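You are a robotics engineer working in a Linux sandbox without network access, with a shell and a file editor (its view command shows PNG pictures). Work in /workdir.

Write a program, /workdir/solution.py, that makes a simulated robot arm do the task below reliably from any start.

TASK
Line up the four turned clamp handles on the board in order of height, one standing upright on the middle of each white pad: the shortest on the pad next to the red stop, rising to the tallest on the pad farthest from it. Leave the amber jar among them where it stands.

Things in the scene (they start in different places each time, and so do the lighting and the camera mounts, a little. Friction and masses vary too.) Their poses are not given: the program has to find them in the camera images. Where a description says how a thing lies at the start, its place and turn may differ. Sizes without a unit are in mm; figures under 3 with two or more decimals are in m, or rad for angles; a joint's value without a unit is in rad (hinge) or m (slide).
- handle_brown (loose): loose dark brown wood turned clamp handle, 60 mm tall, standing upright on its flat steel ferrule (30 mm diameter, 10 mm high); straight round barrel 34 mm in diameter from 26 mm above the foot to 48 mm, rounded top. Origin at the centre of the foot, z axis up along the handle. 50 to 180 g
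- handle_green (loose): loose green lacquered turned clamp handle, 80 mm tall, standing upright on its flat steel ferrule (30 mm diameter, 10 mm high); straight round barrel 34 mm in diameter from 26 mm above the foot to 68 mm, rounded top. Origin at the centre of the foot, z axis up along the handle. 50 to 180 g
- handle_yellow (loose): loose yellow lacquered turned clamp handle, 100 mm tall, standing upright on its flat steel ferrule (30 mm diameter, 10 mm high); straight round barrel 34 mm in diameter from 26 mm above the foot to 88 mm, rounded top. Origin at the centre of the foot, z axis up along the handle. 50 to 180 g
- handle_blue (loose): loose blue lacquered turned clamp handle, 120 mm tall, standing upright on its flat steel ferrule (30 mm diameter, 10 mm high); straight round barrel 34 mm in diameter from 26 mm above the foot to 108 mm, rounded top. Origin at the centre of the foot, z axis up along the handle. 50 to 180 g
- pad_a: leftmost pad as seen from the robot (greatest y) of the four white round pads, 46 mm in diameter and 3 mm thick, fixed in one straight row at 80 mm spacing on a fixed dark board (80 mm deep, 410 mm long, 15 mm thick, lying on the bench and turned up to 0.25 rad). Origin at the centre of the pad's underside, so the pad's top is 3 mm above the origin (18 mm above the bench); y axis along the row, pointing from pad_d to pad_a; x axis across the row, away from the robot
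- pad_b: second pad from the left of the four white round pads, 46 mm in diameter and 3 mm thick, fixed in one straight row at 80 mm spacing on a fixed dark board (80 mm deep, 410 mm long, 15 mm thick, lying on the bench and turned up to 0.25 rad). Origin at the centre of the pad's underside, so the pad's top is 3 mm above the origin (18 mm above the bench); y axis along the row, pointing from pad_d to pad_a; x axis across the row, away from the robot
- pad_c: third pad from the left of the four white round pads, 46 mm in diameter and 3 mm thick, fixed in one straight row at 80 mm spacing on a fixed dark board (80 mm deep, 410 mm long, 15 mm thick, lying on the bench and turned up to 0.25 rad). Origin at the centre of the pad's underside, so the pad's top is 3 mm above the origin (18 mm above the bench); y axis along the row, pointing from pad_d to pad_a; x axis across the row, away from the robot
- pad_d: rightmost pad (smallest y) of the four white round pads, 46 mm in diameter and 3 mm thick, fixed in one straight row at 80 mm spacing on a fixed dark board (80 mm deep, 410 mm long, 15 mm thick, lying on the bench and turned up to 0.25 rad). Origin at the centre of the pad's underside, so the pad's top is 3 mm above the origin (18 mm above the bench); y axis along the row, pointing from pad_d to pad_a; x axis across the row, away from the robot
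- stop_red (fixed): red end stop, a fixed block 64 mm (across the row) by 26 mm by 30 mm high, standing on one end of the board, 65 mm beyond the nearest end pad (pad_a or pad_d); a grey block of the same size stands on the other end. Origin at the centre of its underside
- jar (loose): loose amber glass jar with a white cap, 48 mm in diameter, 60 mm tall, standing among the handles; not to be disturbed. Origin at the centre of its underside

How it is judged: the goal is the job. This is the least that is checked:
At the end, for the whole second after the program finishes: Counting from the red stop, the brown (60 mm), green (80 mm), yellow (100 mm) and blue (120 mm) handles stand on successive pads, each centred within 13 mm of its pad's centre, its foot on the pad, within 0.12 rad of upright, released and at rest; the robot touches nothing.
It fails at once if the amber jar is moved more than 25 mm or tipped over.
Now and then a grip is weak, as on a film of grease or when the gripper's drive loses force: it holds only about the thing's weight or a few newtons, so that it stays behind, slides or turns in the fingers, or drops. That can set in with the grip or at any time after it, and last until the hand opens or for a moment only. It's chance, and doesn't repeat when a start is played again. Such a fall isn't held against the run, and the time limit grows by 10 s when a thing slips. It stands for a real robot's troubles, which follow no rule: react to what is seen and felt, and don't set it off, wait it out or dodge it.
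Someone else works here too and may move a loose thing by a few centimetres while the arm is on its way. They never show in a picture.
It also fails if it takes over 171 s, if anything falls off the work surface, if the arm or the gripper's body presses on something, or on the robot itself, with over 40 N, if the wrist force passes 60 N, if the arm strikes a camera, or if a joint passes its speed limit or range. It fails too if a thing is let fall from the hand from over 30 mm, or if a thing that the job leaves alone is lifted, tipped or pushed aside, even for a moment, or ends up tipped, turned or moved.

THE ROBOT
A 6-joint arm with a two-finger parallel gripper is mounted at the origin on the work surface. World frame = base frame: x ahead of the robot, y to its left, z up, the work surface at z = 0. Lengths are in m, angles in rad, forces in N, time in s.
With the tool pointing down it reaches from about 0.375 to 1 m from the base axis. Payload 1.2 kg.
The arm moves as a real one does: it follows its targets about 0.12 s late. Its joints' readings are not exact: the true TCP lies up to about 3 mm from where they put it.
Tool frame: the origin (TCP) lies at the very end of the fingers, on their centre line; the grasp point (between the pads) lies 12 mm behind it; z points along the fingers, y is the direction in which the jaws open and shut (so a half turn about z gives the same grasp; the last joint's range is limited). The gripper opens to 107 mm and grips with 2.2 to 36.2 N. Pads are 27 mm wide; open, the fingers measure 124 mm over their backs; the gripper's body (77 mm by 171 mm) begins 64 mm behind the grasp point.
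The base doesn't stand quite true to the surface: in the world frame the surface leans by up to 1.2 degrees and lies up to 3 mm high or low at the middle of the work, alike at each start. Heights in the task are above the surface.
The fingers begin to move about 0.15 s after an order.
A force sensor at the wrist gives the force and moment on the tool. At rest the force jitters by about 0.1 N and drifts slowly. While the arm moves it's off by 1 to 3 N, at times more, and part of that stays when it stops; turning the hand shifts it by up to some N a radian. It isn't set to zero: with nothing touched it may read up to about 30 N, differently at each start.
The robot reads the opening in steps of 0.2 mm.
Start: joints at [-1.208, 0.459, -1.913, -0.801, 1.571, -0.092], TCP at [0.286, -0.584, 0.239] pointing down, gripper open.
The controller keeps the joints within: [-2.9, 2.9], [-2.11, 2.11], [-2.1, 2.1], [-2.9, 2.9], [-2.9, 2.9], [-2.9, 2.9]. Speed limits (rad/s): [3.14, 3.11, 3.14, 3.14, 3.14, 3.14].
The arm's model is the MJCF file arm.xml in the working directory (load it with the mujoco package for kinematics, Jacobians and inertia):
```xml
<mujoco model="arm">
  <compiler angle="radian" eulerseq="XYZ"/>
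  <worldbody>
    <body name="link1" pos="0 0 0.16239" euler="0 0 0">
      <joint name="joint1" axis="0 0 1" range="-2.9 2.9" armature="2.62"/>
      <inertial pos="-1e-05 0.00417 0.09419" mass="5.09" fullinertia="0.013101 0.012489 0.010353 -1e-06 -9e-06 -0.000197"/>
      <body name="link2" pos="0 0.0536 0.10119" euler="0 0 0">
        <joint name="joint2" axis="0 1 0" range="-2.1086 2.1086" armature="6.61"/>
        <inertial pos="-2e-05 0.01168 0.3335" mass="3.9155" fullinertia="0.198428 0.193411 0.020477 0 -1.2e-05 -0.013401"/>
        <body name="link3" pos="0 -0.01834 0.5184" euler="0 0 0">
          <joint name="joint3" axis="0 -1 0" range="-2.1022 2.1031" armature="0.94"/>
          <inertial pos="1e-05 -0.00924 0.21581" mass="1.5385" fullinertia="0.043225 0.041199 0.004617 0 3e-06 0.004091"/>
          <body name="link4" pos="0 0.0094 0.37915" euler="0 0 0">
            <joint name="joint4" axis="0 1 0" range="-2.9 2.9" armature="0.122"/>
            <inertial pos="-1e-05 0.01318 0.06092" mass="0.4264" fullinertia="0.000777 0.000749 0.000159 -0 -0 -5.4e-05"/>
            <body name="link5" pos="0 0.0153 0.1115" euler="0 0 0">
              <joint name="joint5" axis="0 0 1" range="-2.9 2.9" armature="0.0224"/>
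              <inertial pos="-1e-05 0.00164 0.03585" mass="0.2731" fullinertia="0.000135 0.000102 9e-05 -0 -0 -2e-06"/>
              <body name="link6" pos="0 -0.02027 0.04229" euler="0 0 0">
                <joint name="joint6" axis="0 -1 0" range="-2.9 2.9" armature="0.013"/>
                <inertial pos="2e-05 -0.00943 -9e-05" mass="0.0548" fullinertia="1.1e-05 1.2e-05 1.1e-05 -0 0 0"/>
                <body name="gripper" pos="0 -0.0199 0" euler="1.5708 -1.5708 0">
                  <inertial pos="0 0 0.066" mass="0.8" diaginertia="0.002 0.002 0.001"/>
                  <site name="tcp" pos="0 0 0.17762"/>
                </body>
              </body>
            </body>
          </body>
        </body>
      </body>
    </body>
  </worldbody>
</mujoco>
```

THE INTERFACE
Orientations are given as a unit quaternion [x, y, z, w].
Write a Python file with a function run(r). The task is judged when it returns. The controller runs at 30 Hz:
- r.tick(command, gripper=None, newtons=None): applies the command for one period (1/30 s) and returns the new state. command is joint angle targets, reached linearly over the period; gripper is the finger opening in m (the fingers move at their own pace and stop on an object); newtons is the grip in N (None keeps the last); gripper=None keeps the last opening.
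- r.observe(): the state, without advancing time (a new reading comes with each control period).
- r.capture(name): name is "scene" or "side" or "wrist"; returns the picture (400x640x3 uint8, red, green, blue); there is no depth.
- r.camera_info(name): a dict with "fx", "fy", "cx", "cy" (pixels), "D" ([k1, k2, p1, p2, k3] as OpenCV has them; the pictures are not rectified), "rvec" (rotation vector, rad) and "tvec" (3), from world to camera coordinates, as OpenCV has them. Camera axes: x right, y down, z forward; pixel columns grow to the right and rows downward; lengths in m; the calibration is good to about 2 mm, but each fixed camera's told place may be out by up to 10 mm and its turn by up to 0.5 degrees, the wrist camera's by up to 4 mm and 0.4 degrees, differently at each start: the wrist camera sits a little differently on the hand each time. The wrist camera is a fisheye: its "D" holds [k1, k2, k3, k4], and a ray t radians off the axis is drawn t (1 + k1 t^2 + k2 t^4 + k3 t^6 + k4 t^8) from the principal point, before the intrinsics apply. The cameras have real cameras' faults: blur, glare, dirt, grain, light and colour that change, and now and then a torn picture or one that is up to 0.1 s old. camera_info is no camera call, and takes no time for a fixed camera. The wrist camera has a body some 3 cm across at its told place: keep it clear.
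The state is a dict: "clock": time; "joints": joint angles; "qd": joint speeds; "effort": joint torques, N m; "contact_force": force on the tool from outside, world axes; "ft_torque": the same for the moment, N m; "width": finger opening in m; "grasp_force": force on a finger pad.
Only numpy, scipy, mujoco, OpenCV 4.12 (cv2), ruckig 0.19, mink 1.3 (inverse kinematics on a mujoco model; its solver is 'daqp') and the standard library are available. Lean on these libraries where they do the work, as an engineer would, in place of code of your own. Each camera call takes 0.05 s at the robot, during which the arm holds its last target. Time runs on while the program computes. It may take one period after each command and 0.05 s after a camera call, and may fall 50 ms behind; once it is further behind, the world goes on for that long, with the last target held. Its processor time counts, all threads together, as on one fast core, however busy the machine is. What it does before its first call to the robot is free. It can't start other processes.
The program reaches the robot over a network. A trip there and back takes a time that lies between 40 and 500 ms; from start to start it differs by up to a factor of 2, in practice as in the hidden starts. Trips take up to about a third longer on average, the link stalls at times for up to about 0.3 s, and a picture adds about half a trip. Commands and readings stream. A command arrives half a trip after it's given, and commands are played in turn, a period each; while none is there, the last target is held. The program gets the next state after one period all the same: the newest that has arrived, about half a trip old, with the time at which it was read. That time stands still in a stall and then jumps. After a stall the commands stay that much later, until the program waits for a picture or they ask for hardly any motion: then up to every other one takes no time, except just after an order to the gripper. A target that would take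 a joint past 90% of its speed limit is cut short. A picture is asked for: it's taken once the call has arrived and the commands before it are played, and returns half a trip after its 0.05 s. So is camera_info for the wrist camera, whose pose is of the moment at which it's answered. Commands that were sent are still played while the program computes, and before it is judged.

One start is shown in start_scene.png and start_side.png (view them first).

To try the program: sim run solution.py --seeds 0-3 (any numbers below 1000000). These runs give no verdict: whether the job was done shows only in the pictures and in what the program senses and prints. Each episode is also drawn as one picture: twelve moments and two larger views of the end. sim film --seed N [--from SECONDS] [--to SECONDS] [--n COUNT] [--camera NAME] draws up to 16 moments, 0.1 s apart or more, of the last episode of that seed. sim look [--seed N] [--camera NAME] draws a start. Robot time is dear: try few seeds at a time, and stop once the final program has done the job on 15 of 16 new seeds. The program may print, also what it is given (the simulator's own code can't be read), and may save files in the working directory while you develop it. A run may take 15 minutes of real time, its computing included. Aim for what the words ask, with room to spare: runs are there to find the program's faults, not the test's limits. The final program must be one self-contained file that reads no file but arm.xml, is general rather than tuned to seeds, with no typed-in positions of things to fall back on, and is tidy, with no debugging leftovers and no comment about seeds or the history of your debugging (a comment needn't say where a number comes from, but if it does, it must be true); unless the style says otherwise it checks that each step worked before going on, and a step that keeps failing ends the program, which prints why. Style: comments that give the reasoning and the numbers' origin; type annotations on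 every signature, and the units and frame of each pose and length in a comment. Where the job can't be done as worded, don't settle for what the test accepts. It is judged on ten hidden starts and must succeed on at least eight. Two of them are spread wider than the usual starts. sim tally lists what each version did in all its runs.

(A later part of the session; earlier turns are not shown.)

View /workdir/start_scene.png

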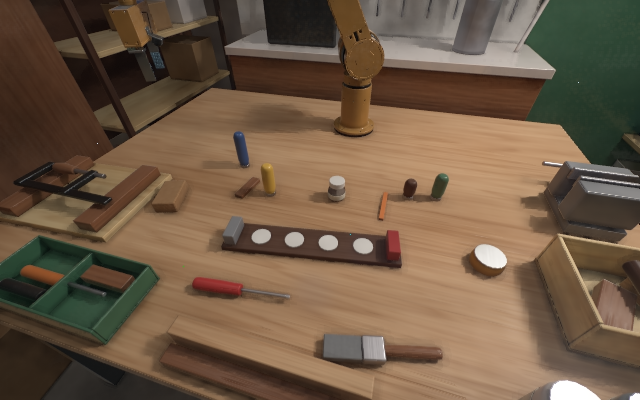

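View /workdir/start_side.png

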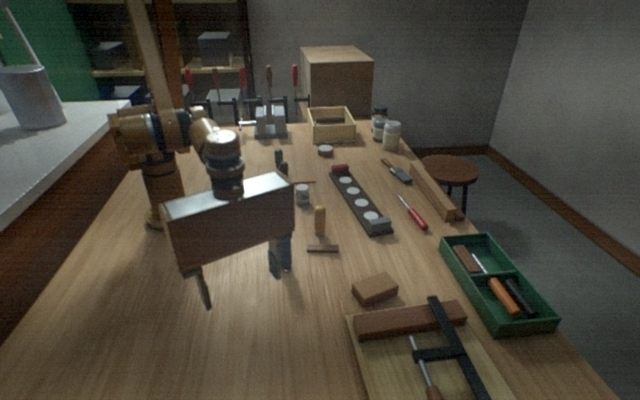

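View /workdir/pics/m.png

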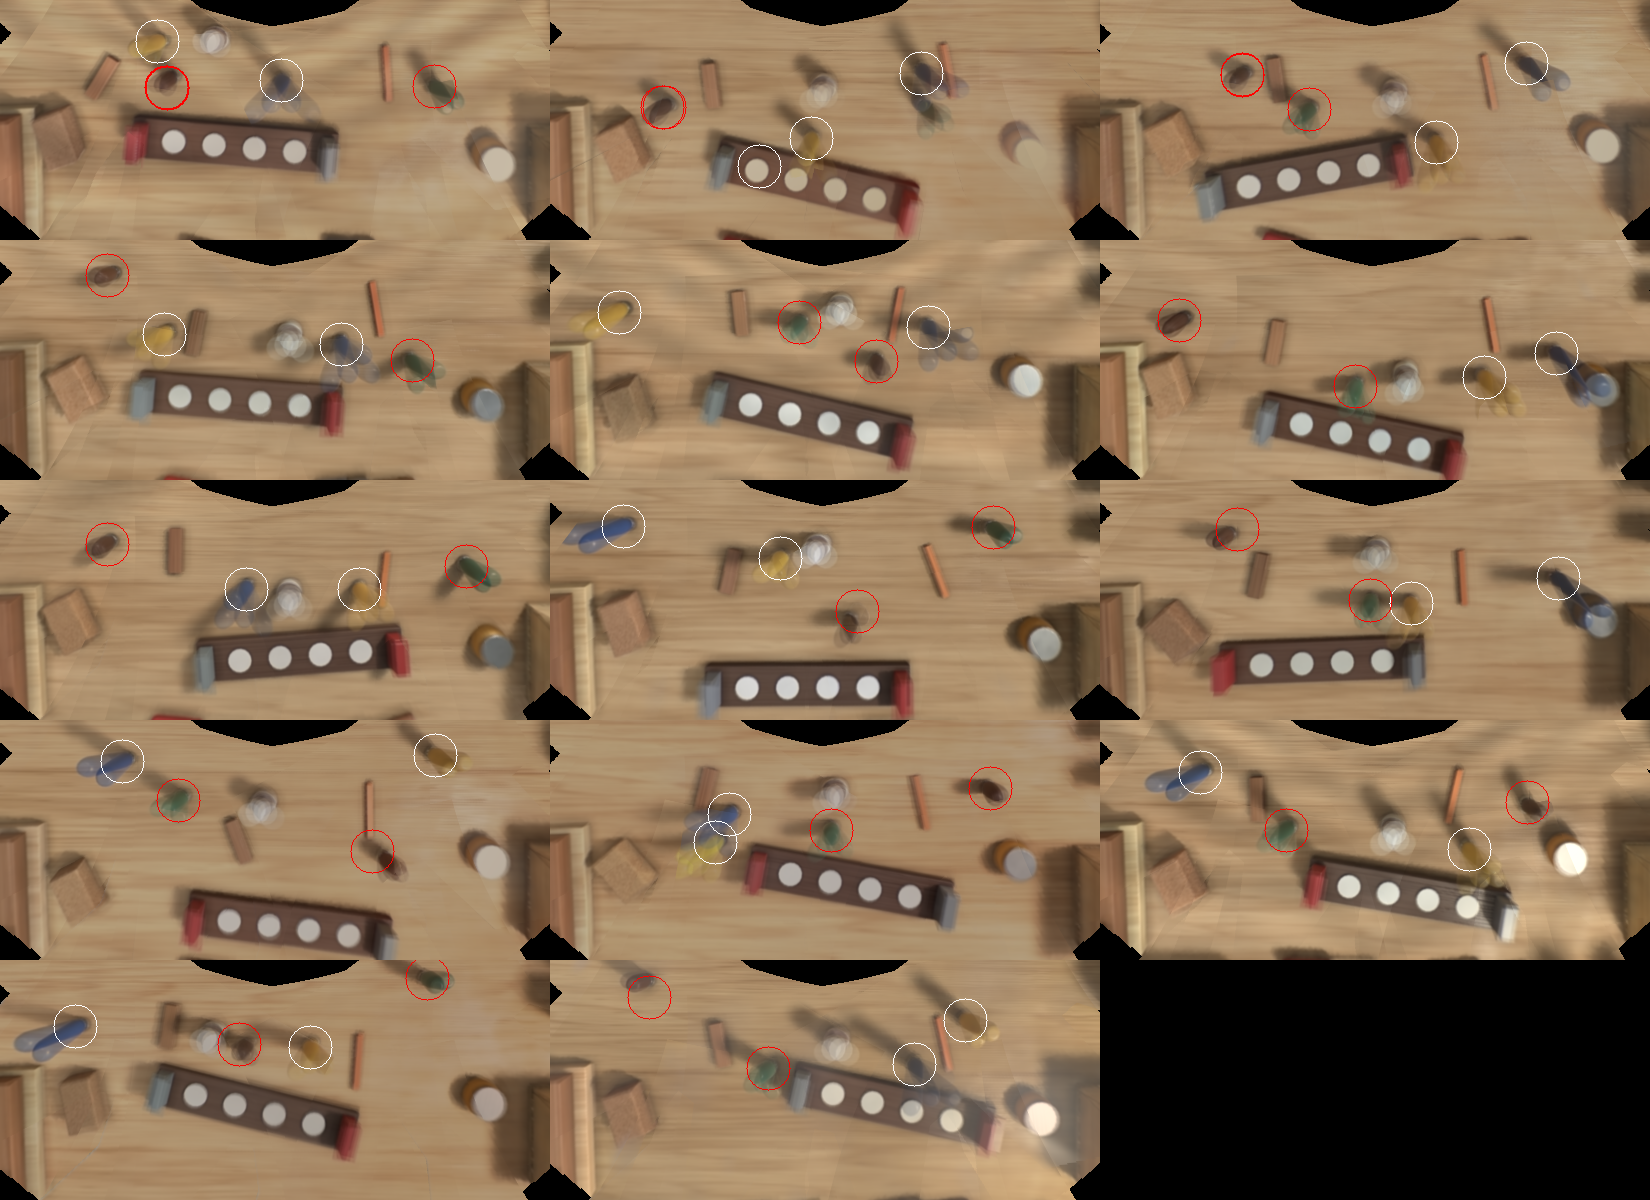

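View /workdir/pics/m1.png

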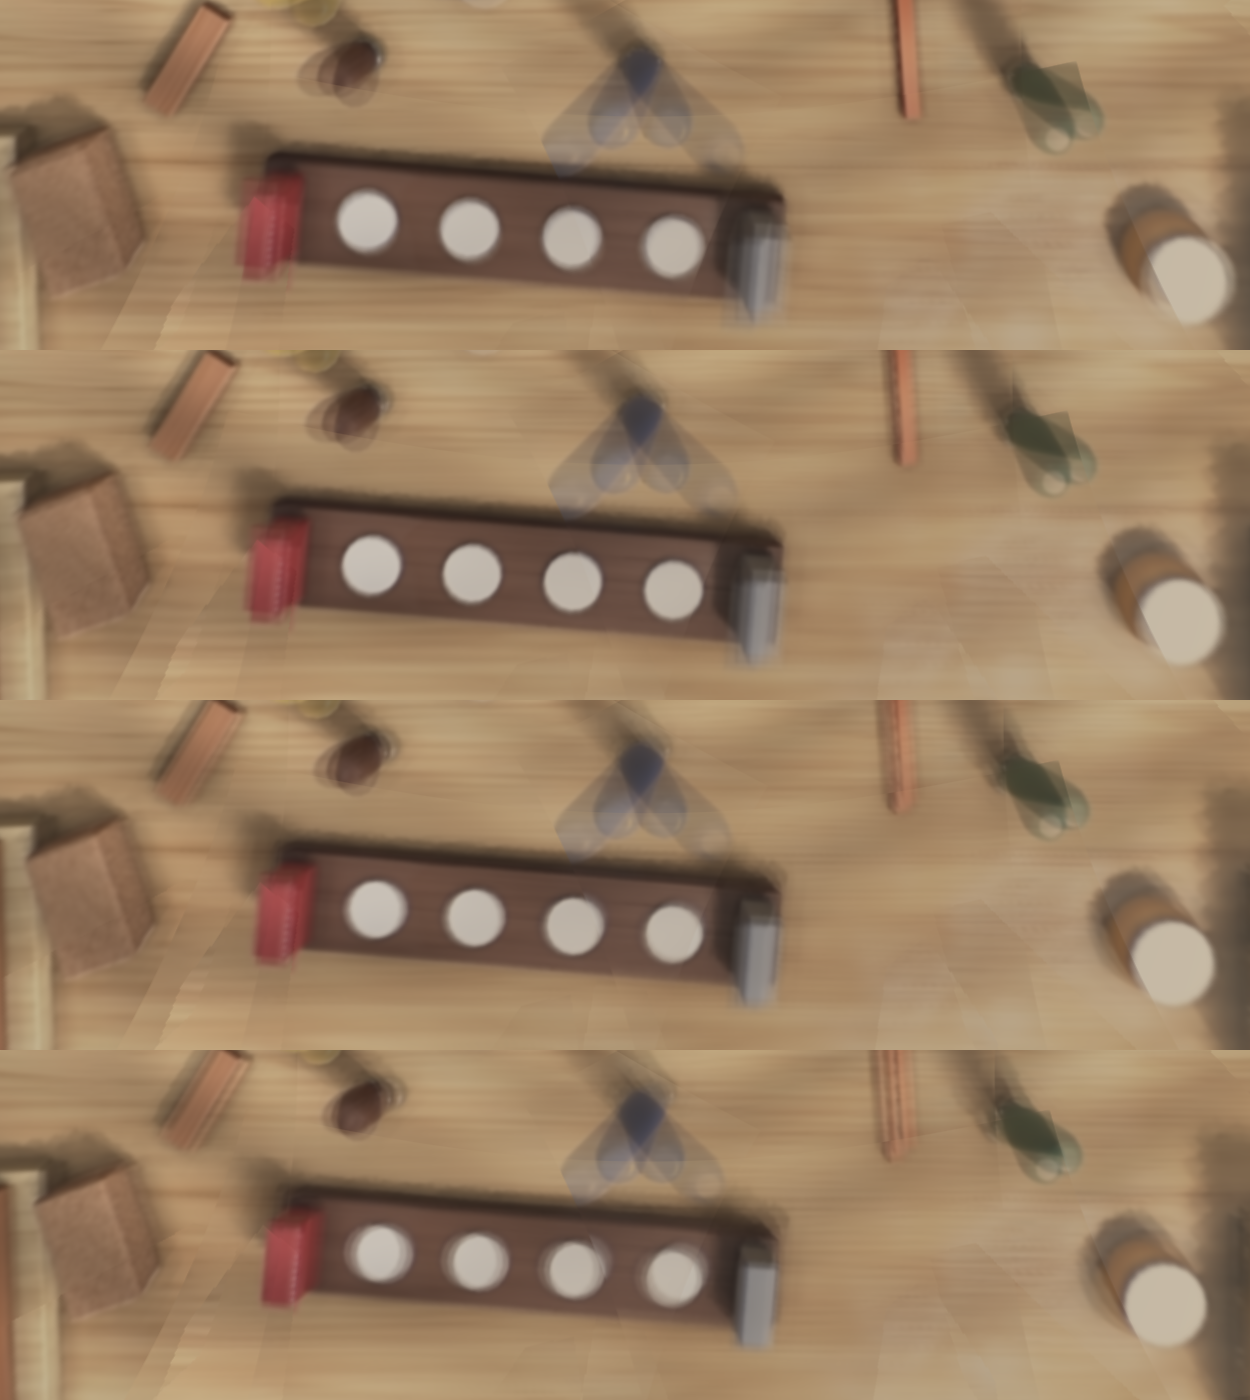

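```bash
cd /workdir; python - <<'E'
import re
s=open('dev/parts/3_arm.py').read()
s=s.replace('''        return float(data.contact.dist.min(initial=FAR))
''','''        return float(data.contact.dist.min(initial=FAR))

    def descent_clearance(self, tool: Array, opening: float) -> float:
        """The clearance (m) of the empty hand on its way straight down to pose `tool`, but for the last 3 mm."""
        return min(self.clearance(pose((0, 0, rise)) @ tool, opening) for rise in (0.003, 0.03))
''')
a=s.index("        start, widths = self"); b=s.index("    def look(self)")
s=s[:a]+'''        start, widths = self.state["width"], {}  # by time of reading, as a stalled link repeats its last one
        self.tick(opening)
        for count in range(90):
            self.tick()
            width = widths[self.state["clock"]] = self.state["width"]
            started = abs(width - start) > 0.002 or count > 30
            stopped = len(widths) > 5 and np.ptp(list(widths.values())[-5:]) < 0.0005
            if abs(width - opening) < 0.002 or (started and stopped):
                break
        return self.state["width"]

'''+s[b:]
open('dev/parts/3_arm.py','w').write(s)

s=open('dev/parts/4_job.py').read()
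s=re.sub(r'.*DBG.*\n','',s)
s=s.replace("gap = min(cell.clearance(pose((0, 0, rise)) @ tool, end.opening) for rise in (0, 0.03))","gap = cell.descent_clearance(tool, end.opening)")
a=s.index("    def still_good("); b=s.index("    def grasp(")
s=s[:a]+s[b:]
s=s.replace('''                if not self.still_good(name, plan, grasp):
''','''                aimed = plan.pick @ plan.grip
                if distance(aimed, planned) > 0.015 or self.cell(name).descent_clearance(aimed, plan.opening) < 0.003:
''').replace("            grasp = plan.pick @ plan.grip\n","            planned = plan.pick @ plan.grip\n")
s=s.replace('''    middle = (BARREL_START + HEIGHT[name] - CROWN) / 2  # of the barrel
    if not lying:
        # Held above its centre of mass, a handle hangs upright; 34 mm below the top, its top stays in
        # the picture. A tilt of 0.35 rad gives the camera a side view and unfolds the wrist a little.
        height = max(middle, HEIGHT[name] - 0.034)
''','''    if not lying:
        # Held above its centre of mass, a handle hangs upright; held 34 mm below the top, its top stays
        # in the picture. At 41 mm or more, the finger tips stay 25 mm above the bench and its offcuts.
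        # A tilt of 0.35 rad gives the camera a side view and unfolds the wrist a little.
        height = max(0.041, HEIGHT[name] - 0.034)
''').replace("    ways = []\n","    middle, ways = (BARREL_START + HEIGHT[name] - CROWN) / 2, []  # held at the middle of the barrel\n")
s=s.replace("picks = facing(frame[:3, 3], turns, (0.085, 0.060))","# Beside the two short handles the fingers go down among the clutter, so they open less there.\n        picks = facing(frame[:3, 3], turns, (0.080 if HEIGHT[name] > 0.09 else 0.066, 0.056))")
s=s.replace("20 * (0.060 - opening)","30 * (0.052 - opening)").replace("for opening in (0.060, 0.050, 0.043)]","for opening in (0.052, 0.043)]")
s=s.replace("tool[2, 3] < TRAVEL_HEIGHT - 0.015","tool[2, 3] < TRAVEL_HEIGHT - 0.04")
a=s.index("    def lift("); b=s.index("    def carry(")
s=s[:a]+'''    def put_down(self, name: str, load: Array) -> None:
        """Lower a handle held at `load` (tool frame) straight onto what is below it."""
        robot = self.robot
        points = apply(robot.tool() @ load, np.vstack([FERRULE, *SHAPE[name]]))
        height = points[:, 2].min() - surface_height(self.board, points).max()
        quick = max(0.0, height - 0.05)  # had it slid farther than 50 mm, it would be out of the fingers
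        if robot.line(pose((0, 0, -quick)) @ robot.tool(), 0.05, watch=robot.bump(5)):
            robot.touch_down(max(0.0, height - quick + 0.006))

    def lift(self, name: str, plan: Plan) -> Array:
        """Grasp the handle and lift it 15 mm, gripping again if the hold is poor; returns its pose in the tool frame."""
        robot = self.robot
        allowed = 3 * SLIPPED if lies(plan.pick) else SLIPPED  # a lying one is less well placed, and may pivot a little
        for _ in range(3):
            load = self.grasp(name, plan)
            robot.line(pose((0, 0, 0.015)) @ robot.tool(), 0.08, 0.4, self.load_watch())
            _, seen = self.check_load(name, load)
            if slip(load, seen) < allowed and robot.state["grasp_force"] > GRIP / 2:
                return seen
            self.say(f"poor hold on {name}: it slid {1000 * slip(load, seen):.0f} mm"
                     f" at {robot.state['grasp_force']:.0f} N; gripping again")
            self.put_down(name, seen)
            self.release(plan.opening)
        raise Failure(f"the {name} handle keeps slipping")

'''+s[b:]
a=s.index("            frame = robot.tool() @ load\n"); b=s.index("            self.release(RELEASE_OPENING)\n        self.rise()\n\n    def next")
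s=s[:a]+'''            self.things[name] = pose((robot.tool() @ load)[:3, 3])  # the place to search from
            if self.holding():
                self.put_down(name, load)
'''+s[b:]
s=s.replace('''        self.missed[name].append(self.things[name])
''','''        if self.offset(name) > CENTRED:
            self.missed[name].append(self.things[name])
''')
a=s.index("    def note_placement("); b=s.index("    def sight(")
s=s[:a]+'''    def note_placement(self, name: str) -> None:
        """Note whether the handle stands centred on its pad. Both must have been measured in the same pictures."""
        if self.offset(name) < CENTRED:
            self.done.add(name)
        else:
            self.done.discard(name)

'''+s[b:]
s=s.replace('''    def cell(self''','''    def offset(self, name: str) -> float:
        """How far (m) the handle's foot is from the middle of its pad; infinite if it doesn't stand upright."""
        frame = self.things[name]
        return float(np.linalg.norm((frame[:3, 3] - self.pad(name))[:2])) if lean(frame) < 0.06 else np.inf

    def cell(self''')
s=s.replace('''            self.say(f"{name} stands {1000 * self.note_placement(name):.1f}''','''            self.note_placement(name)
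            self.say(f"{name} stands {1000 * self.offset(name):.1f}''')
a=s.index("    def next_handle("); b=s.index("def run(r")
s=s[:a]+'''    def next_handle(self) -> str:
        """The handle to move next: fallen ones first, then the tallest, which leaves the hand most room.

        One that is on its pad already and only wants centring comes last.
        """
        waiting = sorted(set(HEIGHT) - self.done,
                         key=lambda name: (not lies(self.things[name]), self.offset(name) < PAD_RADIUS, -HEIGHT[name]))
        if self.robot.state["clock"] > TIME_LIMIT - MOVE_TIME and all(self.offset(name) < PAD_RADIUS - 0.01
                                                                      for name in waiting):
            raise Failure(f"there is no time left to centre {' and '.join(waiting)} better")
        for name in waiting[:-1]:
            try:
                self.plan(name)
                return name
            except Failure as failure:
                self.say(f"{failure}; leaving it until later")
        return waiting[-1]

    def run(self) -> None:
        """Work until a look at all four handles shows them in place; raises Failure if a step keeps failing."""
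        tries: Counter[str] = Counter()
        step = "survey"
        while True:
            if tries[step] == (2 * TRIES if step == "survey" else TRIES):
                raise Failure(f"step '{step}' has not worked in {tries[step]} tries")
            tries[step] += 1
            try:
                if step == "survey":
                    self.survey(tries[step] - 1)
                elif step == "last look":
                    self.inspect(list(HEIGHT))
                else:
                    self.move(step)
            except Failure as failure:
                self.say(str(failure))
                self.back_off()
                step = "survey"  # whatever went wrong may have moved more than one thing
                continue
            if len(self.done) < len(HEIGHT):
                step = self.next_handle()
            elif step in HEIGHT:
                step = "last look"
            else:
                return


'''+s[b:]
s=s.replace("TRIES = 5  # per handle","TRIES = 4  # per step; twice as many surveys, as one follows every failed step\nTIME_LIMIT, MOVE_TIME = 171.0, 25.0  # s: the task's limit, and what moving a handle takes with some to spare")
s=s.replace("firmly held handles measured up to 4 mm","firmly held handles measured under 3 mm")
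open('dev/parts/4_job.py','w').write(s)
E
sh dev/build.sh; cat solution.py | sed -n '125,520p'; awk 'length>120{print FILENAME": "FNR}' solution.py
```

```bash
cd /workdir; cat dev/parts/4_job.py | sed -n '165,460p'
```

```text
FERRULE = rings([(FERRULE_RADIUS, 0.0), (FERRULE_RADIUS, FERRULE_TOP)])
SHAPE["board"] = [rings([(PAD_RADIUS, 0.0)]) + (0, y, 0) for y in PAD_Y]


# ========================================= Vision =========================================

# How far a guessed pose may be out, along (m) and about (rad) the thing's own x, y and z axes.
# A lying handle's x axis points down. From afar one picture says little about height, so the guess's is kept.
BOARD_SPREAD = (0.010, 0.010, 0.010, 0.010, 0.005, 0.030)
STANDING_SPREAD = (0.010, 0.010, 0.001, 0.005, 0.005, 1e-4)
CLOSE_SPREAD = (0.010, 0.010, 0.003, 0.005, 0.005, 1e-4)  # standing, seen between the open fingers
LYING_SPREAD = (0.002, 0.010, 0.010, 0.150, 0.030, 1e-4)
HELD_SPREAD = (0.0005, 0.002, 0.010, 0.005, 0.010, 1e-4)  # flat jaws fix all but the slide along z
# Least confidence in a handle. In recorded pictures, handles in full view had 0.65 or more and
# the best false matches 0.56. Less will do if the handle is just where it was expected.
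SURE, LIKELY = 0.58, 0.40
CELL = 0.004  # m, the side of a cell in plan views
REACH = 0.85  # m from the base axis: handles are not looked for beyond this
AREA = ((0.24, 0.88), (-0.54, 0.54))  # world x and y (m) of the part of the bench that is searched


class View:
    """A wrist-camera picture, the pose it was taken from, and its colour maps."""

    def __init__(self, image: Array, lens: dict[str, Any], mount: Array, tool: Array, opening: float) -> None:
        """mount: the camera's pose in the tool frame; tool: the tool's pose; opening: of the fingers (m)."""
        self.lens, self.tool = lens, tool
        self.camera = tool @ mount
        self.centre = self.camera[:3, 3]
        self.free = self._beside_hand(image.shape[:2], opening)
        # Colours are taken relative to the bench, which fills most of every picture. That cancels
        # exposure, vignetting and the colour of the light. The added 8 grey levels tame dark grain.
        rgb = cv2.GaussianBlur(image.astype(np.float32), (0, 0), 1.0) + 8
        self.rgb = rgb / self._bench_colour(rgb)
        self._log = cv2.split(cv2.log(self.rgb))
        self._maps: dict[str, Array] = {}

    def _bench_colour(self, rgb: Array) -> Array:
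        """The bare bench's colour at every pixel: a smooth surface fitted to the pixels that agree with it."""
        small = np.log(rgb[4::8, 4::8])
        free = self.free[4::8, 4::8].ravel() > 0
        v, u = (axis.ravel() for axis in np.mgrid[-1:1:small.shape[0] * 1j, -1:1:small.shape[1] * 1j])
        terms = np.column_stack([np.ones_like(u), u, v, u * u, u * v, v * v])
        colours = small.reshape(-1, 3)
        surface = np.median(colours[free], axis=0)
        for tolerance in (0.30, 0.20, 0.15, 0.12):
            error = colours - surface
            error += 2 * (error - error.mean(axis=1, keepdims=True))  # a change of hue counts threefold
            weighted = terms.T * (free / (1 + np.mean(error ** 2, axis=1) / tolerance ** 2) ** 2)
            surface = terms @ np.linalg.solve(weighted @ terms + np.diag([1e-6, 5, 5, 5, 5, 5]), weighted @ colours)
        return cv2.resize(np.exp(surface).reshape(small.shape).astype(np.float32), rgb.shape[1::-1])

    def _beside_hand(self, size: tuple[int, int], opening: float) -> Array:
        """Mask that is 1 where the picture shows the scene and 0 where it shows the hand."""
        mask = np.ones(size, np.float32)
        mask[[0, -1]] = mask[:, [0, -1]] = 0
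        inner = opening / 2
        for side in (-1, 1):  # finger and its carriage; extents in the tool frame (m)
            for extent in ([(-0.014, 0.014), (inner - 0.001, inner + 0.011), (-0.076, 0.0)],
                           [(-0.015, 0.015), (inner, inner + 0.036), (-0.076, -0.066)]):
                corners = np.array(list(itertools.product(*extent))) * (1, side, 1)
                hull = cv2.convexHull(self.project(apply(self.tool, corners)).astype(np.int32))
                cv2.fillConvexPoly(mask, hull, 0)
        edge = self.project(apply(self.tool, [(0.010, y, -0.076) for y in np.linspace(-0.12, 0.12, 13)]))
        body = np.vstack([edge, edge[::-1] + (0, size[0])])  # the body hides all below its front edge
        cv2.fillPoly(mask, [body.astype(np.int32)], 0)
        return cv2.erode(mask, np.ones((5, 5), np.uint8))

    def project(self, points: Array) -> Array:
        """Pixels of world points (m), by the fisheye model."""
        local = (points - self.centre) @ self.camera[:3, :3]
        across = np.hypot(local[..., 0], local[..., 1]) + 1e-12
        angle = np.arctan2(across, local[..., 2])
        scale = angle * np.polyval([*self.lens["D"][::-1], 1.0], angle ** 2) / across
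        return local[..., :2] * scale[..., None] * (self.lens["fx"], self.lens["fy"]) \
            + (self.lens["cx"], self.lens["cy"])

    def on_level(self, pixels: Array, z: float) -> Array:
        """World points (m) at height z (m) that are drawn at the pixels."""
        lens = self.lens
        matrix = np.array([[lens["fx"], 0, lens["cx"]], [0, lens["fy"], lens["cy"]], [0, 0, 1]])
        flat = cv2.fisheye.undistortPoints(pixels[None].astype(float), matrix, np.asarray(lens["D"], float))[0]
        rays = np.c_[flat, np.ones(len(flat))] @ self.camera[:3, :3].T
        return self.centre + rays * ((z - self.centre[2]) / np.minimum(rays[:, 2:], -1e-3))

    def colour(self, name: str) -> Array:
        """How well each pixel matches the named thing's colour, 0 to 1."""
        if name not in self._maps:
            red, green, blue = self._log
            light, greener, bluer = (red + green + blue) / 3, green - red, blue - green
            # Each test is a margin in log ratios to the bench, set between the values measured on
            # the thing and on its surroundings in pictures under many lights; all must be positive.
            if name == "blue":
                tests = [bluer - 0.20, blue - red - 0.28, (0.1 - light) / 2]
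            elif name == "green":
                tests = [greener - 0.15 * light - 0.16, greener - bluer + 0.10, (0.1 - light) / 2]
            elif name == "yellow":
                tests = [-bluer - 0.18, greener + 0.25]
            elif name == "brown":  # only a little darker and redder than shadows, so this test is a gentle slope
                tests = [(-light - 1.5 * greener - 0.70) / 5, 0.10 - greener, 0.45 - bluer, greener + 0.65]
            else:  # the white of the pads and of the jar's cap
                tests = [blue - red - 0.22, light + 0.05]
            self._maps[name] = expit(np.minimum.reduce(tests) / 0.05)
        return self._maps[name]

    @cached_property
    def _edges(self) -> Array:
        """For each of 8 directions of its normal, how clear (0 to 1) an edge passes within 3 px of each pixel."""
        xx = yy = xy = 0.0
        for channel in self._log:
            dx, dy = (cv2.Sobel(channel, -1, *order, scale=1 / 8) for order in ((1, 0), (0, 1)))
            xx, yy, xy = xx + dx * dx, yy + dy * dy, xy + dx * dy
        power, doubled = cv2.cartToPolar(xx - yy, 2 * xy)
        clear = power / (power + 0.06 ** 2)  # wood grain and soft shadows mostly stay under 0.06 per px
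        direction = np.rint(doubled * (4 / np.pi)).astype(np.uint8) % 8
        exact = [cv2.dilate(clear * (direction == k), np.ones((7, 7), np.uint8)) for k in range(8)]
        return np.array([np.maximum(exact[k], 0.6 * np.maximum(exact[k - 1], exact[k - 7])) for k in range(8)])

    def edges_at(self, pixels: Array, normals: Array) -> Array:
        """How clear (0 to 1) an edge with the given normal passes near each of the pixels."""
        direction = np.rint(np.arctan2(normals[..., 1], normals[..., 0]) * 8 / np.pi).astype(int) % 8
        index = np.clip(np.rint(pixels).astype(int), 0, np.array(self.free.shape[::-1]) - 1)
        return self._edges[direction, index[..., 1], index[..., 0]]

    def shows(self, points: Array) -> bool:
        """Whether all the world points (m) are in the picture and not behind the hand."""
        return bool(sample(self.free, self.project(points[None])).min() > 0.9)


def sample(picture: Array, pixels: Array) -> Array:
    """Values of a picture at a two-dimensional array of pixels; 0 outside it."""
    return cv2.remap(picture, pixels.astype(np.float32), None, cv2.INTER_LINEAR)


@dataclass
class Fit:
    """A fitted pose, and how well (0 to 1) the pictures bear it out."""
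    pose: Array
    confidence: float


def most_confident(fits: Iterable[Fit]) -> Fit:
    """The best of the fits; one without any confidence if there are none."""
    return max(fits, key=lambda fit: fit.confidence, default=Fit(np.eye(4), 0.0))


def outline(view: View, part: Array, frame: Array) -> tuple[Array, Array]:
    """Evenly spaced points (m, thing's frame) on a convex part's outline, and their outward normals in the picture."""
    pixels = view.project(apply(frame, part))
    hull = cv2.convexHull(pixels.astype(np.float32), returnPoints=False)[:, 0]
    hull = np.append(hull, hull[0])
    arc = np.r_[0, np.cumsum(np.linalg.norm(np.diff(pixels[hull], axis=0), axis=1))]
    stations = np.linspace(0, arc[-1], 64, endpoint=False)
    points = np.column_stack([np.interp(stations, arc, part[hull, i]) for i in range(3)])
    drawn = view.project(apply(frame, points))
    tangent = unit(np.roll(drawn, -1, 0) - np.roll(drawn, 1, 0))
    return points, tangent[:, ::-1] * (1, -1)


def find_edges(view: View, name: str, frame: Array, reach: int) -> tuple[Array, Array, Array, Array]:
    """Search `reach` px to either side of the thing's outline for the edge at which its colour ends.

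    Returns, for the visible outline points: the points (m, thing's frame), their normals, the edges'
    pixels, and whether a clear edge was found.
    """
    points, normals = map(np.vstack, zip(*(outline(view, part, frame) for part in SHAPE[name])))
    steps = np.arange(-reach - 3, reach + 4)
    lines = view.project(apply(frame, points))[:, None] + steps[:, None] * normals[:, None]
    free, match, rgb = sample(view.free, lines), sample(view.colour(name), lines), sample(view.rgb, lines)
    slope = np.linalg.norm(rgb[:, 2:] - rgb[:, :-2], axis=2)[:, 1:-1] * free[:, 2:-2]
    strength = slope[:, 1:-1] * (match[:, :-6] + 0.05) * (1.05 - 0.8 * match[:, 6:]) * free[:, :-6] * free[:, 6:]
    best = np.argmax(strength * np.exp(-0.5 * (steps[3:-3] / reach) ** 2), axis=1)
    rows = np.arange(len(points))
    before, peak, after = (slope[rows, best + i] for i in range(3))
    fraction = np.clip(0.5 * (after - before) / np.maximum(2 * peak - before - after, 1e-6), -1, 1)
    edges = lines[rows, best + 3] + fraction[:, None] * normals
    visible = free[:, reach:-reach].min(axis=1) > 0.9
    return points[visible], normals[visible], edges[visible], (strength[rows, best] > 0.02)[visible]


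def fit_outline(views: Sequence[View], name: str, guess: Array, spread: Sequence[float]) -> Fit:
    """Refine a thing's pose so that its outline lies on the edges in all the views.

    spread: how far the guess may be out (see the spreads above); it weighs the guess against the edges.
    The confidence is the share of the visible outline that ends up within 1.5 px of an edge.
    """
    def placed(change: Array) -> Array:
        return guess @ pose(*np.split(change * spread, 2))

    def gaps(change: Array) -> Array:
        frame = placed(change)
        return np.concatenate([np.sum((view.project(apply(frame, points[clear])) - edges[clear]) * normals[clear], 1)
                               for view, (points, normals, edges, clear) in zip(views, found)])

    def residuals(change: Array) -> Array:
        # Cauchy loss with a scale of 1 px, so that stray edges don't pull. Neighbouring outline
        # points err alike, so each counts for less than an independent measurement.
        gap = gaps(change)
        return np.r_[0.7 * np.sign(gap) * np.sqrt(np.log1p(gap ** 2)), change]

    change = np.zeros(6)
    for reach in (9, 5, 3):
        found = [find_edges(view, name, placed(change), reach) for view in views]
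        change = least_squares(residuals, change, method="lm", xtol=1e-3, ftol=1e-3, max_nfev=60).x
    visible = sum(len(points) for points, *_ in found)
    # At least 30 points are counted, so that a sliver of outline can't make a confident fit.
    return Fit(placed(change), float(np.sum(np.abs(gaps(change)) < 1.5) / max(visible, 30)))


def handle_scores(views: Sequence[View], name: str, guesses: Array) -> Array:
    """Scores (0 to 1) of many guessed poses of a handle: high where its colour fills an outline of edges."""
    feet, axes = guesses[:, :3, 3], guesses[:, :3, 2]
    low, high = BARREL_START - 0.002, HEIGHT[name] - 0.015
    # The handle is seen as a capsule: points on its axis, each with a direction across and along that axis.
    stations = [(z, side) for z in np.linspace(low, high, 4) for side in (0, np.pi)] \
        + [(z, end * angle) for z, end in ((high, 1), (low, -1)) for angle in np.pi / 6 * np.arange(1, 6)]
    heights, angles = np.array(stations).T
    stray = 0.5 if name == "brown" else 1.2  # how much its colour counts against it outside; the board is brown too
    middles = feet + axes * (low + high) / 2
    total, weight = np.zeros(len(guesses)), np.zeros(len(guesses))
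    for view in views:
        in_picture = np.flatnonzero(np.all(np.abs(view.project(middles) - (320, 200)) < (335, 215), axis=1))
        for start in range(0, len(in_picture), 4000):  # in batches, as cv2.remap takes few rows at a time
            batch = in_picture[start:start + 4000]
            sight = unit(middles[batch] - view.centre)
            across = unit(np.cross(sight, axes[batch]))
            spokes = np.c_[np.cos(angles), np.sin(angles)] @ np.stack([across, np.cross(across, sight)], axis=1)
            centres = feet[batch, None] + heights[:, None] * axes[batch, None]
            rim = view.project(centres + BARREL_RADIUS * spokes)
            outward = rim - view.project(centres)
            inside, around = rim - 0.45 * outward, rim + 0.35 * outward
            seen, beyond = sample(view.free, inside), sample(view.free, around) * sample(view.free, rim)
            colour = (sample(view.colour(name), inside) * seen).sum(1) / (seen.sum(1) + 1e-3)
            spill = (sample(view.colour(name), around) * beyond).sum(1) / (beyond.sum(1) + 1e-3)
            edge = (view.edges_at(rim, outward) * beyond).sum(1) / (beyond.sum(1) + 1)
            share = seen.mean(1) ** 2
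            total[batch] += share * edge * np.sqrt(np.maximum(colour - stray * spill, 0))
            weight[batch] += share
    return total / np.maximum(weight, 0.5)  # a handle that is mostly hidden scores low


def plan_view(views: Sequence[View], name: str, z: float, kernel: Array) -> tuple[Array, Array]:
    """A colour map laid onto the level z (m), filtered by `kernel` and averaged over the views.

    Returns the world points (m) of the map's cells, and the map.
    """
    points = np.dstack(np.meshgrid(np.arange(*AREA[0], CELL), np.arange(*AREA[1], CELL), z))
    total, weight = 0.0, 0.0
    for view in views:
        pixels = view.project(points)
        seen = cv2.erode(sample(view.free, pixels), np.ones((7, 7), np.uint8))
        total, weight = total + seen * cv2.filter2D(sample(view.colour(name), pixels), -1, kernel), weight + seen
    return points, total / np.maximum(weight, 1.0)


def ring_kernel(inner: float, outer: float) -> Array:
    """A plan-view filter that averages between two radii (m)."""
    radius = np.hypot(*np.mgrid[-10:11, -10:11]) * CELL
    ring = (radius >= inner) & (radius < outer)
    return ring / ring.sum()


def white_discs(views: Sequence[View], z: float, radius: float) -> Array:
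    """Centres (m, world) of the white level discs of this radius (m) at height z (m), clearest first."""
    kernel = ring_kernel(0, radius - 0.003) - ring_kernel(radius + 0.005, radius + 0.016)
    points, score = plan_view(views, "board", z, kernel)
    peaks = (score == cv2.dilate(score, np.ones((11, 11), np.uint8))) & (score > 0.25)
    return points[peaks][np.argsort(-score[peaks])][:12]


def find_board(views: Sequence[View]) -> Array:
    """The board's pose, with its y axis pointing away from the red stop."""
    discs = white_discs(views, PAD_TOP, PAD_RADIUS)
    fits = []
    for first, last in itertools.combinations(discs, 2):
        row = last - first
        guess = pose((first + last) / 2, (0, 0, np.arctan2(-row[0], row[1])))
        misses = [min(np.linalg.norm(apply(guess, (0, y, 0)) - disc) for disc in discs) for y in PAD_Y]
        if max(misses) < 0.012:
            fits.append(fit_outline(views, "board", guess, BOARD_SPREAD))
    best = most_confident(fits)
    if best.confidence < 0.5:
        raise Failure("the row of four pads was not found")
    top = np.dstack(np.meshgrid(np.linspace(-0.024, 0.024, 7), np.linspace(-0.008, 0.008, 3),
                                STOP_SIZE[2] - PAD_THICKNESS))
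    redness = []  # log of red over green on each stop's top: near 0.6 on the red one, -0.2 on the grey
    for end in (-STOP_Y, STOP_Y):
        pixels = [view.project(apply(best.pose, top + (0, end, 0))) for view in views]
        rgb = np.vstack([sample(view.rgb, at)[sample(view.free, at) > 0.9] for view, at in zip(views, pixels)])
        if not len(rgb):
            raise Failure("an end of the board was not in view")
        redness.append(np.median(np.log(rgb[:, 0] / rgb[:, 1])))
    if abs(redness[0] - redness[1]) < 0.2:
        raise Failure("the red stop could not be told from the grey one")
    return best.pose if redness[0] > redness[1] else best.pose @ pose(turn=(0, 0, np.pi))


def track_board(view: View, board: Array) -> Array:
    """The board's pose as this view has it; the given pose if too little of the pads is seen."""
    shifts = ((0, 0, 0), (0.007, 0, 0), (-0.007, 0, 0), (0, 0.007, 0), (0, -0.007, 0))
    best = most_confident(fit_outline([view], "board", pose(shift) @ board, BOARD_SPREAD) for shift in shifts)
    return best.pose if best.confidence > 0.3 and distance(best.pose, board) < 0.02 else board


def over_board(board: Array, points: Array, margin: float = 0.0) -> Array:
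    """Whether world points (m) lie over the board, widened by `margin` (m)."""
    return np.all(np.abs(apply(np.linalg.inv(board), points)[..., :2]) < BOARD_SIZE[:2] / 2 + margin, axis=-1)


def surface_height(board: Array, points: Array) -> Array:
    """World z (m) of what is under world points (m): the pads' level over the board, else the bench."""
    return board[2, 3] - PAD_TOP * ~over_board(board, points)


def find_jar(views: Sequence[View], board: Array) -> Array:
    """The jar's pose: the clearest white disc at the height of its cap that is not a pad."""
    for centre in white_discs(views, board[2, 3] - PAD_TOP + JAR_HEIGHT, CAP_RADIUS):
        fit = fit_outline(views, "jar", pose(centre - (0, 0, JAR_HEIGHT)), STANDING_SPREAD)
        if fit.confidence > 0.3 and not over_board(board, centre, 0.015) and pad_free(views, board, centre):
            return fit.pose
    raise Failure("the jar was not found")


def pad_free(views: Sequence[View], board: Array, point: Array) -> bool:
    """Whether some view sees past the point (m) to the bench, so that it can't be a pad seen there."""
    for view in views:
        ray = point - view.centre
        behind = point + ray * (board[2, 3] - point[2]) / ray[2]
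        pixel = view.project(point[None, None])
        if sample(view.free * view.colour("jar"), pixel)[0, 0] > 0.5 and not over_board(board, behind, -0.015):
            return True
    return False


def track_jar(view: View, jar: Array) -> Array | None:
    """The jar's pose, if its cap is seen within 50 mm of the given pose."""
    fit = fit_outline([view], "jar", jar, STANDING_SPREAD)
    if fit.confidence < 0.6:
        starts = upright(white_discs([view], jar[2, 3] + JAR_HEIGHT, CAP_RADIUS) - (0, 0, JAR_HEIGHT))
        fit = most_confident(fit_outline([view], "jar", start, STANDING_SPREAD)
                             for start in starts if distance(start, jar) < 0.05)
    return fit.pose if fit.confidence >= 0.6 else None


def fit_handle(views: Sequence[View], name: str, guess: Array, spread: Sequence[float]) -> Fit:
    """As `fit_outline`, with a confidence that takes in the handle's colour too."""
    fit = fit_outline(views, name, guess, spread)
    return Fit(fit.pose, float(np.sqrt(fit.confidence * handle_scores(views, name, fit.pose[None])[0])))


def promising(views: Sequence[View], name: str, guesses: Array,
              count: int = 3, apart: float = 0.012) -> Iterator[Array]:
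    """The best few among many guessed poses of a handle, `apart` (m) from each other or differently turned."""
    feet, axes = guesses[:, :3, 3], guesses[:, :3, 2]
    scores = handle_scores(views, name, guesses)
    floor = max(0.08, 0.5 * scores.max(initial=0))
    for _ in range(count):
        if scores.max(initial=0) < floor:
            return
        index = int(np.argmax(scores))
        yield guesses[index]
        scores[(np.linalg.norm(feet - feet[index], axis=1) < apart) & (axes @ axes[index] > 0.95)] = 0


def fit_lying(views: Sequence[View], name: str, guess: Array) -> Fit:
    """Fit a lying handle both ways round, as its colour alone doesn't tell which end is the foot."""
    turned = guess @ pose((0, 0, FERRULE_TOP + HEIGHT[name]), (np.pi, 0, 0))
    fits = [fit_handle(views, name, start, LYING_SPREAD) for start in (guess, turned)]
    return max(fits, key=lambda fit: fit.confidence + 0.5 * ferrule_edges(views, fit.pose))


def ferrule_edges(views: Sequence[View], frame: Array) -> float:
    """How clearly (0 to 1) edges run along the outline of the ferrule of a handle at this pose."""
    total, weight = 0.0, 1.0
    for view in views:
        points, normals = outline(view, FERRULE, frame)
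        pixels = view.project(apply(frame, points))[None]
        seen = sample(view.free, pixels)[0] * (points[:, 2] < 0.7 * FERRULE_TOP)
        total, weight = total + view.edges_at(pixels[0], normals) @ seen, weight + seen.sum()
    return total / weight


def confirm(views: Sequence[View], name: str, frame: Array) -> Fit:
    """A handle's pose, with the mean confidence of the single views that show it.

    Each view may shift it a little, as the arm's errors differ between viewpoints by some millimetres.
    """
    middle = apply(frame, [(0, 0, HEIGHT[name] / 2)])
    spread = (0.003, 0.003, 0.003, 0.02, 0.02, 1e-4)
    marks = sorted(fit_handle([view], name, frame, spread).confidence for view in views if view.shows(middle))
    if len(marks) > 2:
        marks = marks[1:]  # another handle may stand in the way in one of them
    return Fit(frame, sum(marks) / max(len(marks), 1.15))  # one view alone is less convincing


def find_handle(views: Sequence[View], name: str, board: Array, others: Sequence[Array],
solution.py: 534
solution.py: 1283
```

```text
            tool = kinematics.forward(joints)
            if tool[2, 3] < TRAVEL_HEIGHT - 0.04 or (cell and cell.clearance(tool, opening, load, joints) < 0.012):
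                return False
        return True

    for stops in ([end], [raised(start), end], [raised(end), end], [raised(start), raised(end), end]):
        if all(clear(*leg) for leg in itertools.pairwise([start, *stops])):
            return stops
    raise Failure("there is no clear way for the arm")


# ========================================== Job ===========================================

CENTRED = 0.007  # m: a handle seen farther than this from its pad's middle is moved again (13 mm are allowed)
SLIPPED = 0.005  # m: a shift in the fingers beyond this is a slip; firmly held handles measured under 3 mm
TRIES = 4  # per step; twice as many surveys, as one follows every failed step
TIME_LIMIT, MOVE_TIME = 171.0, 25.0  # s: the task's limit, and what moving a handle takes with some to spare
# Survey viewpoints: bearing (rad), radius and height (m) of the finger tips, tilt (rad). They overlap
# so that nearly all that is in reach is seen twice.
SURVEY = [(bearing, 0.41, 0.29, 0.22) for bearing in (-0.7, -0.23, 0.23, 0.7)] + [(0.0, 0.54, 0.27, 0.33)]
SURVEY_SHIFTS = [(0, 0, 0, 0), (0.08, 0.04, 0, 0.03), (-0.1, -0.04, 0, 0), (0, 0.08, 0, 0.1)]


class Job:
    """What is known of the bench, and the steps that put the handles on their pads."""

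    def __init__(self, robot: Robot) -> None:
        self.robot, self.kinematics = robot, robot.kinematics
        self.board: Array | None = None  # pose; y points away from the red stop
        self.things: dict[str, Array] = {}  # poses of the jar and the handles, as last seen
        self.done: set[str] = set()  # handles last seen on the middle of their pads
        self.held: tuple[str, Array] | None = None  # the gripped handle, and its pose in the tool frame when gripped
        self.missed: dict[str, list[Array]] = {name: [] for name in HEIGHT}  # poses that a closer look disproved
        self.vacated: list[Array] = []  # places (m) on the bench where a handle has stood

    def say(self, text: str) -> None:
        """Print a line of the log."""
        print(f"{self.robot.state['clock']:6.1f} s  {text}")

    def pad(self, name: str) -> Array:
        """The middle (m) of the top of the handle's own pad."""
        return apply(self.board, (0, PAD_Y[list(HEIGHT).index(name)], 0))

    def offset(self, name: str) -> float:
        """How far (m) the handle's foot is from the middle of its pad; infinite if it doesn't stand upright."""
        frame = self.things[name]
        return float(np.linalg.norm((frame[:3, 3] - self.pad(name))[:2])) if lean(frame) < 0.06 else np.inf

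    def cell(self, moved: str | None = None) -> Cell:
        """The clearance model of the bench as last seen, with the handle `moved` as the load."""
        return Cell(self.board, self.things, moved, self.robot.mount[:3, 3], self.robot.cameras)

    # ---- Getting about ----

    def rise(self) -> None:
        """Go straight up to travel height."""
        tool = self.robot.tool()
        if tool[2, 3] < TRAVEL_HEIGHT - 0.001:
            self.robot.line(at_height(tool, TRAVEL_HEIGHT), 0.2)

    def travel(self, joints: Array, name: str | None = None, load: Array | None = None) -> None:
        """Go to joint angles (rad) high above the bench, empty or with the named handle at `load` (tool frame)."""
        self.rise()
        cell = None if self.board is None else self.cell(name)
        speed, acceleration = (0.5, 1.2) if load is None else (0.3, 0.5)
        for stop in plan_travel(self.kinematics, cell, self.robot.target, joints, self.robot.state["width"], load):
            self.robot.follow(np.linspace(self.robot.target, stop, 8)[1:], speed, acceleration)

    def look_from(self, tool: Array) -> View:
        """Go to a tool pose and take a picture."""
        joints = self.kinematics.inverse(tool, self.kinematics.seed(tool, FOLDED))
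        if joints is None:
            raise Failure("a viewpoint is out of reach")
        self.travel(joints)
        return self.robot.look()

    # ---- Looking ----

    def survey(self, count: int) -> None:
        """Look over the whole bench and find everything. Each `count` has other viewpoints, to get round glare."""
        self.robot.tick(FULL_OPENING)
        shift = SURVEY_SHIFTS[count % len(SURVEY_SHIFTS)]
        views = [self.look_from(viewpoint(*np.add(spot, shift))) for spot in SURVEY]
        if "jar" not in self.things:
            board = find_board(views)
            self.board, self.things["jar"] = board, find_jar(views, board)
        else:
            self.board = fit_outline(views, "board", self.board, BOARD_SPREAD).pose
        found = [self.things["jar"]]
        for name in reversed(HEIGHT):  # brown last: it is the hardest to tell, so the others are ruled out first
            fit = self.find(views, name, found)
            if fit.confidence < LIKELY:
                raise Failure(f"the {name} handle was not found")
            self.things[name] = fit.pose
            found.append(fit.pose)
            self.note_placement(name)
            self.say(f"{name} {'lies' if lies(fit.pose) else 'stands'} at {fit.pose[:3, 3].round(3)} m"
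                     f" (confidence {fit.confidence:.2f})")

    def find(self, views: Sequence[View], name: str, others: Sequence[Array]) -> Fit:
        """The best match for a handle: where it was, else near there, else anywhere. others: poses it can't have."""
        def weighed(fit: Fit) -> Fit:
            """Matches count for less where a closer look found nothing, and far from where the handle was."""
            misses = sum(distance(fit.pose, miss) < 0.03 for miss in self.missed[name])
            away = 0.0 if last is None else np.clip(distance(fit.pose, last) - 0.15, 0, 0.3)
            return Fit(fit.pose, fit.confidence * 0.8 ** misses - 0.4 * away)

        last, fits = self.things.get(name), []
        if last is not None and not lies(last):
            last = at_height(last, float(surface_height(self.board, last[:3, 3])))
            fits.append(weighed(confirm(views, name, fit_outline(views, name, last, STANDING_SPREAD).pose)))
        for reach in (np.inf,) if last is None else (0.2, np.inf):
            if most_confident(fits).confidence < 0.68:
                fits += map(weighed, find_handle(views, name, self.board, others, last, reach))
        return most_confident(fits)

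    def note_placement(self, name: str) -> None:
        """Note whether the handle stands centred on its pad. Both must have been measured in the same pictures."""
        if self.offset(name) < CENTRED:
            self.done.add(name)
        else:
            self.done.discard(name)

    def sight(self, name: str, spread: Sequence[float], reach: float, view: View | None = None) -> View:
        """Update a handle's pose from a picture taken here; a second one makes up for a torn or spoilt first."""
        for _ in range(2):
            view = view or self.robot.look()
            frame = track_handle(view, name, self.things[name], spread, reach)
            if frame is not None:
                self.things[name] = frame
                return view
            view = None
        if self.offset(name) > CENTRED:
            self.missed[name].append(self.things[name])
        raise Failure(f"the {name} handle is not where it was last seen")

    def sight_neighbours(self, view: View, name: str) -> None:
        """Update the other loose things that the view shows well, in case they were moved."""
        for other, frame in self.things.items():
            if other == name or not view.shows(apply(frame, [(0, 0, 0.02), (0, 0, HEIGHT.get(other, JAR_HEIGHT))])):
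                continue
            if other == "jar":
                fit = track_jar(view, frame)
            else:
                fit = track_handle(view, other, frame, LYING_SPREAD if lies(frame) else STANDING_SPREAD, 0.045)
            if fit is not None:
                self.things[other] = fit

    def inspect(self, names: Sequence[str]) -> None:
        """Look at these handles' pads and note which are in place. Pad and handle are measured in one picture."""
        view = self.look_from(inspection_pose(np.mean([self.pad(name) for name in names], axis=0), len(names)))
        self.board = track_board(view, self.board)
        for name in names:
            self.done.discard(name)
            self.things[name] = pose(self.pad(name))
            self.sight(name, STANDING_SPREAD, 0.021, view)
            self.note_placement(name)
            self.say(f"{name} stands {1000 * self.offset(name):.1f} mm from the middle of its pad")

    # ---- Moving one handle ----

    def plan(self, name: str) -> Plan:
        """A plan for the handle as last seen. A fallen one may be stood up on a free spot instead of its pad."""
        frame, places = self.things[name], [self.pad(name)]
        if lies(frame):
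            middle = apply(frame, (0, 0, HEIGHT[name] / 2))
            if not over_board(self.board, middle, BARREL_RADIUS + 0.01):
                places.append(np.r_[middle[:2], surface_height(self.board, middle)])
            places += self.vacated
        return plan_move(self.kinematics, self.cell(name), name, frame, places, self.robot.tool())

    def aim(self, name: str, plan: Plan) -> None:
        """Shift the plan's pick onto the handle as last seen."""
        axis = self.things[name][:3, 2] if lies(plan.pick) else (0, 0, 1)
        plan.pick[:3, :3] = pose(turn=np.cross(plan.pick[:3, 2], axis))[:3, :3] @ plan.pick[:3, :3]
        plan.pick[:3, 3] = self.things[name][:3, 3]

    def approach(self, name: str) -> Plan:
        """Bring the open fingers to just above the handle, looking on the way, as it may have been moved."""
        robot, lying = self.robot, lies(self.things[name])
        for _ in range(4):
            plan = self.plan(name)
            robot.tick(plan.opening)
            self.travel(plan.over_pick)
            planned = plan.pick @ plan.grip
            top = plan.pick[2, 3] + (BARREL_RADIUS + 0.01 if lying else HEIGHT[name])
            heights = [top + 0.02] if lying else [TRAVEL_HEIGHT, top + 0.018]
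            for height in heights:
                if not robot.line(at_height(plan.pick @ plan.grip, height), 0.15, watch=robot.bump(10)):
                    raise Failure(f"the hand met something above the {name} handle")
                view = self.sight(name, LYING_SPREAD if lying else STANDING_SPREAD, 0.06)
                self.sight_neighbours(view, name)
                self.aim(name, plan)
                aimed = plan.pick @ plan.grip
                if distance(aimed, planned) > 0.015 or self.cell(name).descent_clearance(aimed, plan.opening) < 0.003:
                    self.say(f"things around {name} are not as they were; planning anew")
                    break
            else:
                return plan
        raise Failure(f"the {name} handle could not be approached")

    def grasp(self, name: str, plan: Plan) -> Array:
        """Close the fingers on the handle; returns its pose in the tool frame."""
        robot, lying = self.robot, lies(plan.pick)
        robot.line(at_height(plan.pick @ plan.grip, robot.tool()[2, 3]), 0.05)
        short = pose((0, 0, 0.008 * lying))  # a lying handle's grasp is close to the bench: feel the last of the way
        if not robot.line(short @ plan.pick @ plan.grip, 0.025 if lying else 0.08, watch=robot.bump(7)):
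            raise Failure(f"the fingers met something beside the {name} handle")
        self.sight(name, LYING_SPREAD if lying else CLOSE_SPREAD, 0.03)
        self.aim(name, plan)
        if distance(short @ plan.pick @ plan.grip, robot.tool()) > 0.012:
            raise Failure(f"the {name} handle is not between the fingers")
        robot.line(short @ plan.pick @ plan.grip, 0.05)
        if lying and robot.touch_down(0.010):
            robot.line(pose((0, 0, 0.002)) @ robot.tool(), 0.05)
        robot.settle()
        load = np.linalg.inv(robot.tool()) @ plan.pick
        if abs(robot.fingers(0.0) - 2 * BARREL_RADIUS) > 0.003:
            self.release(plan.opening)
            raise Failure(f"the fingers did not close on the {name} handle's barrel")
        self.held = name, load
        return load

    def release(self, opening: float) -> None:
        """Open the fingers to `opening` (m)."""
        self.held = None
        self.robot.fingers(opening)

    def holding(self) -> bool:
        """Whether the fingers are closed on a handle, if only on its rounded top."""
        return 2 * CROWN_FLAT - 0.004 < self.robot.state["width"] < 2 * BARREL_RADIUS + 0.006

    def load_watch(self) -> Watch:
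        """A watch for a carried handle leaving the fingers or striking something."""
        width, bump = self.robot.state["width"], self.robot.bump(10)
        return lambda state: abs(state["width"] - width) > 0.002 or bump(state)

    def check_load(self, name: str, load: Array) -> tuple[View, Array]:
        """A picture, and the held handle's pose (tool frame) in it. If it shows none, the fingers are believed."""
        for _ in range(2):
            view = self.robot.look()
            seen = track_load(view, name, load)
            if seen is not None or not self.holding():
                break
        if not self.holding():
            raise Failure(f"the {name} handle slipped out of the fingers")
        return view, load if seen is None else seen

    def put_down(self, name: str, load: Array) -> None:
        """Lower a handle held at `load` (tool frame) straight onto what is below it."""
        robot = self.robot
        points = apply(robot.tool() @ load, np.vstack([FERRULE, *SHAPE[name]]))
        height = points[:, 2].min() - surface_height(self.board, points).max()
        quick = max(0.0, height - 0.05)  # had it slid farther than 50 mm, it would be out of the fingers
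        if robot.line(pose((0, 0, -quick)) @ robot.tool(), 0.05, watch=robot.bump(5)):
            robot.touch_down(max(0.0, height - quick + 0.006))

    def lift(self, name: str, plan: Plan) -> Array:
        """Grasp the handle and lift it 15 mm, gripping again if the hold is poor; returns its pose in the tool frame."""
        robot = self.robot
        allowed = 3 * SLIPPED if lies(plan.pick) else SLIPPED  # a lying one is less well placed, and may pivot a little
        for _ in range(3):
            load = self.grasp(name, plan)
            robot.line(pose((0, 0, 0.015)) @ robot.tool(), 0.08, 0.4, self.load_watch())
            _, seen = self.check_load(name, load)
            if slip(load, seen) < allowed and robot.state["grasp_force"] > GRIP / 2:
                return seen
            self.say(f"poor hold on {name}: it slid {1000 * slip(load, seen):.0f} mm"
                     f" at {robot.state['grasp_force']:.0f} N; gripping again")
            self.put_down(name, seen)
            self.release(plan.opening)
        raise Failure(f"the {name} handle keeps slipping")

    def carry(self, name: str, plan: Plan, load: Array, route: Array | None) -> None:
        """Take the handle (at `load`, tool frame) along the route, or a fallen one through the air, to its place."""
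        robot = self.robot
        if route is None:
            self.travel(plan.over_place, name, load)
            route = [pose((0, 0, 0.03)) @ plan.place @ plan.grip]
        arrived = self.holding() and robot.line(route[0], 0.12, 0.5, self.load_watch())
        if arrived and len(route) > 1:
            path = self.kinematics.along(route, robot.target)
            arrived = path is not None and robot.follow(path, 0.2, 0.4, self.load_watch())
        if not arrived:
            raise Failure(f"the {name} handle slipped or met something on the way")

    def set_down(self, name: str, plan: Plan, load: Array) -> None:
        """Stand the handle on its place, allowing for how it now sits in the fingers, and let go."""
        robot = self.robot
        view, seen = self.check_load(name, load)
        if slip(load, seen) > SLIPPED:
            self.say(f"{name} shifted {1000 * slip(load, seen):.0f} mm in the fingers on the way")
        place = plan.place[:3, 3]
        if over_board(self.board, place):
            self.board = track_board(view, self.board)
            place = self.pad(name)
```

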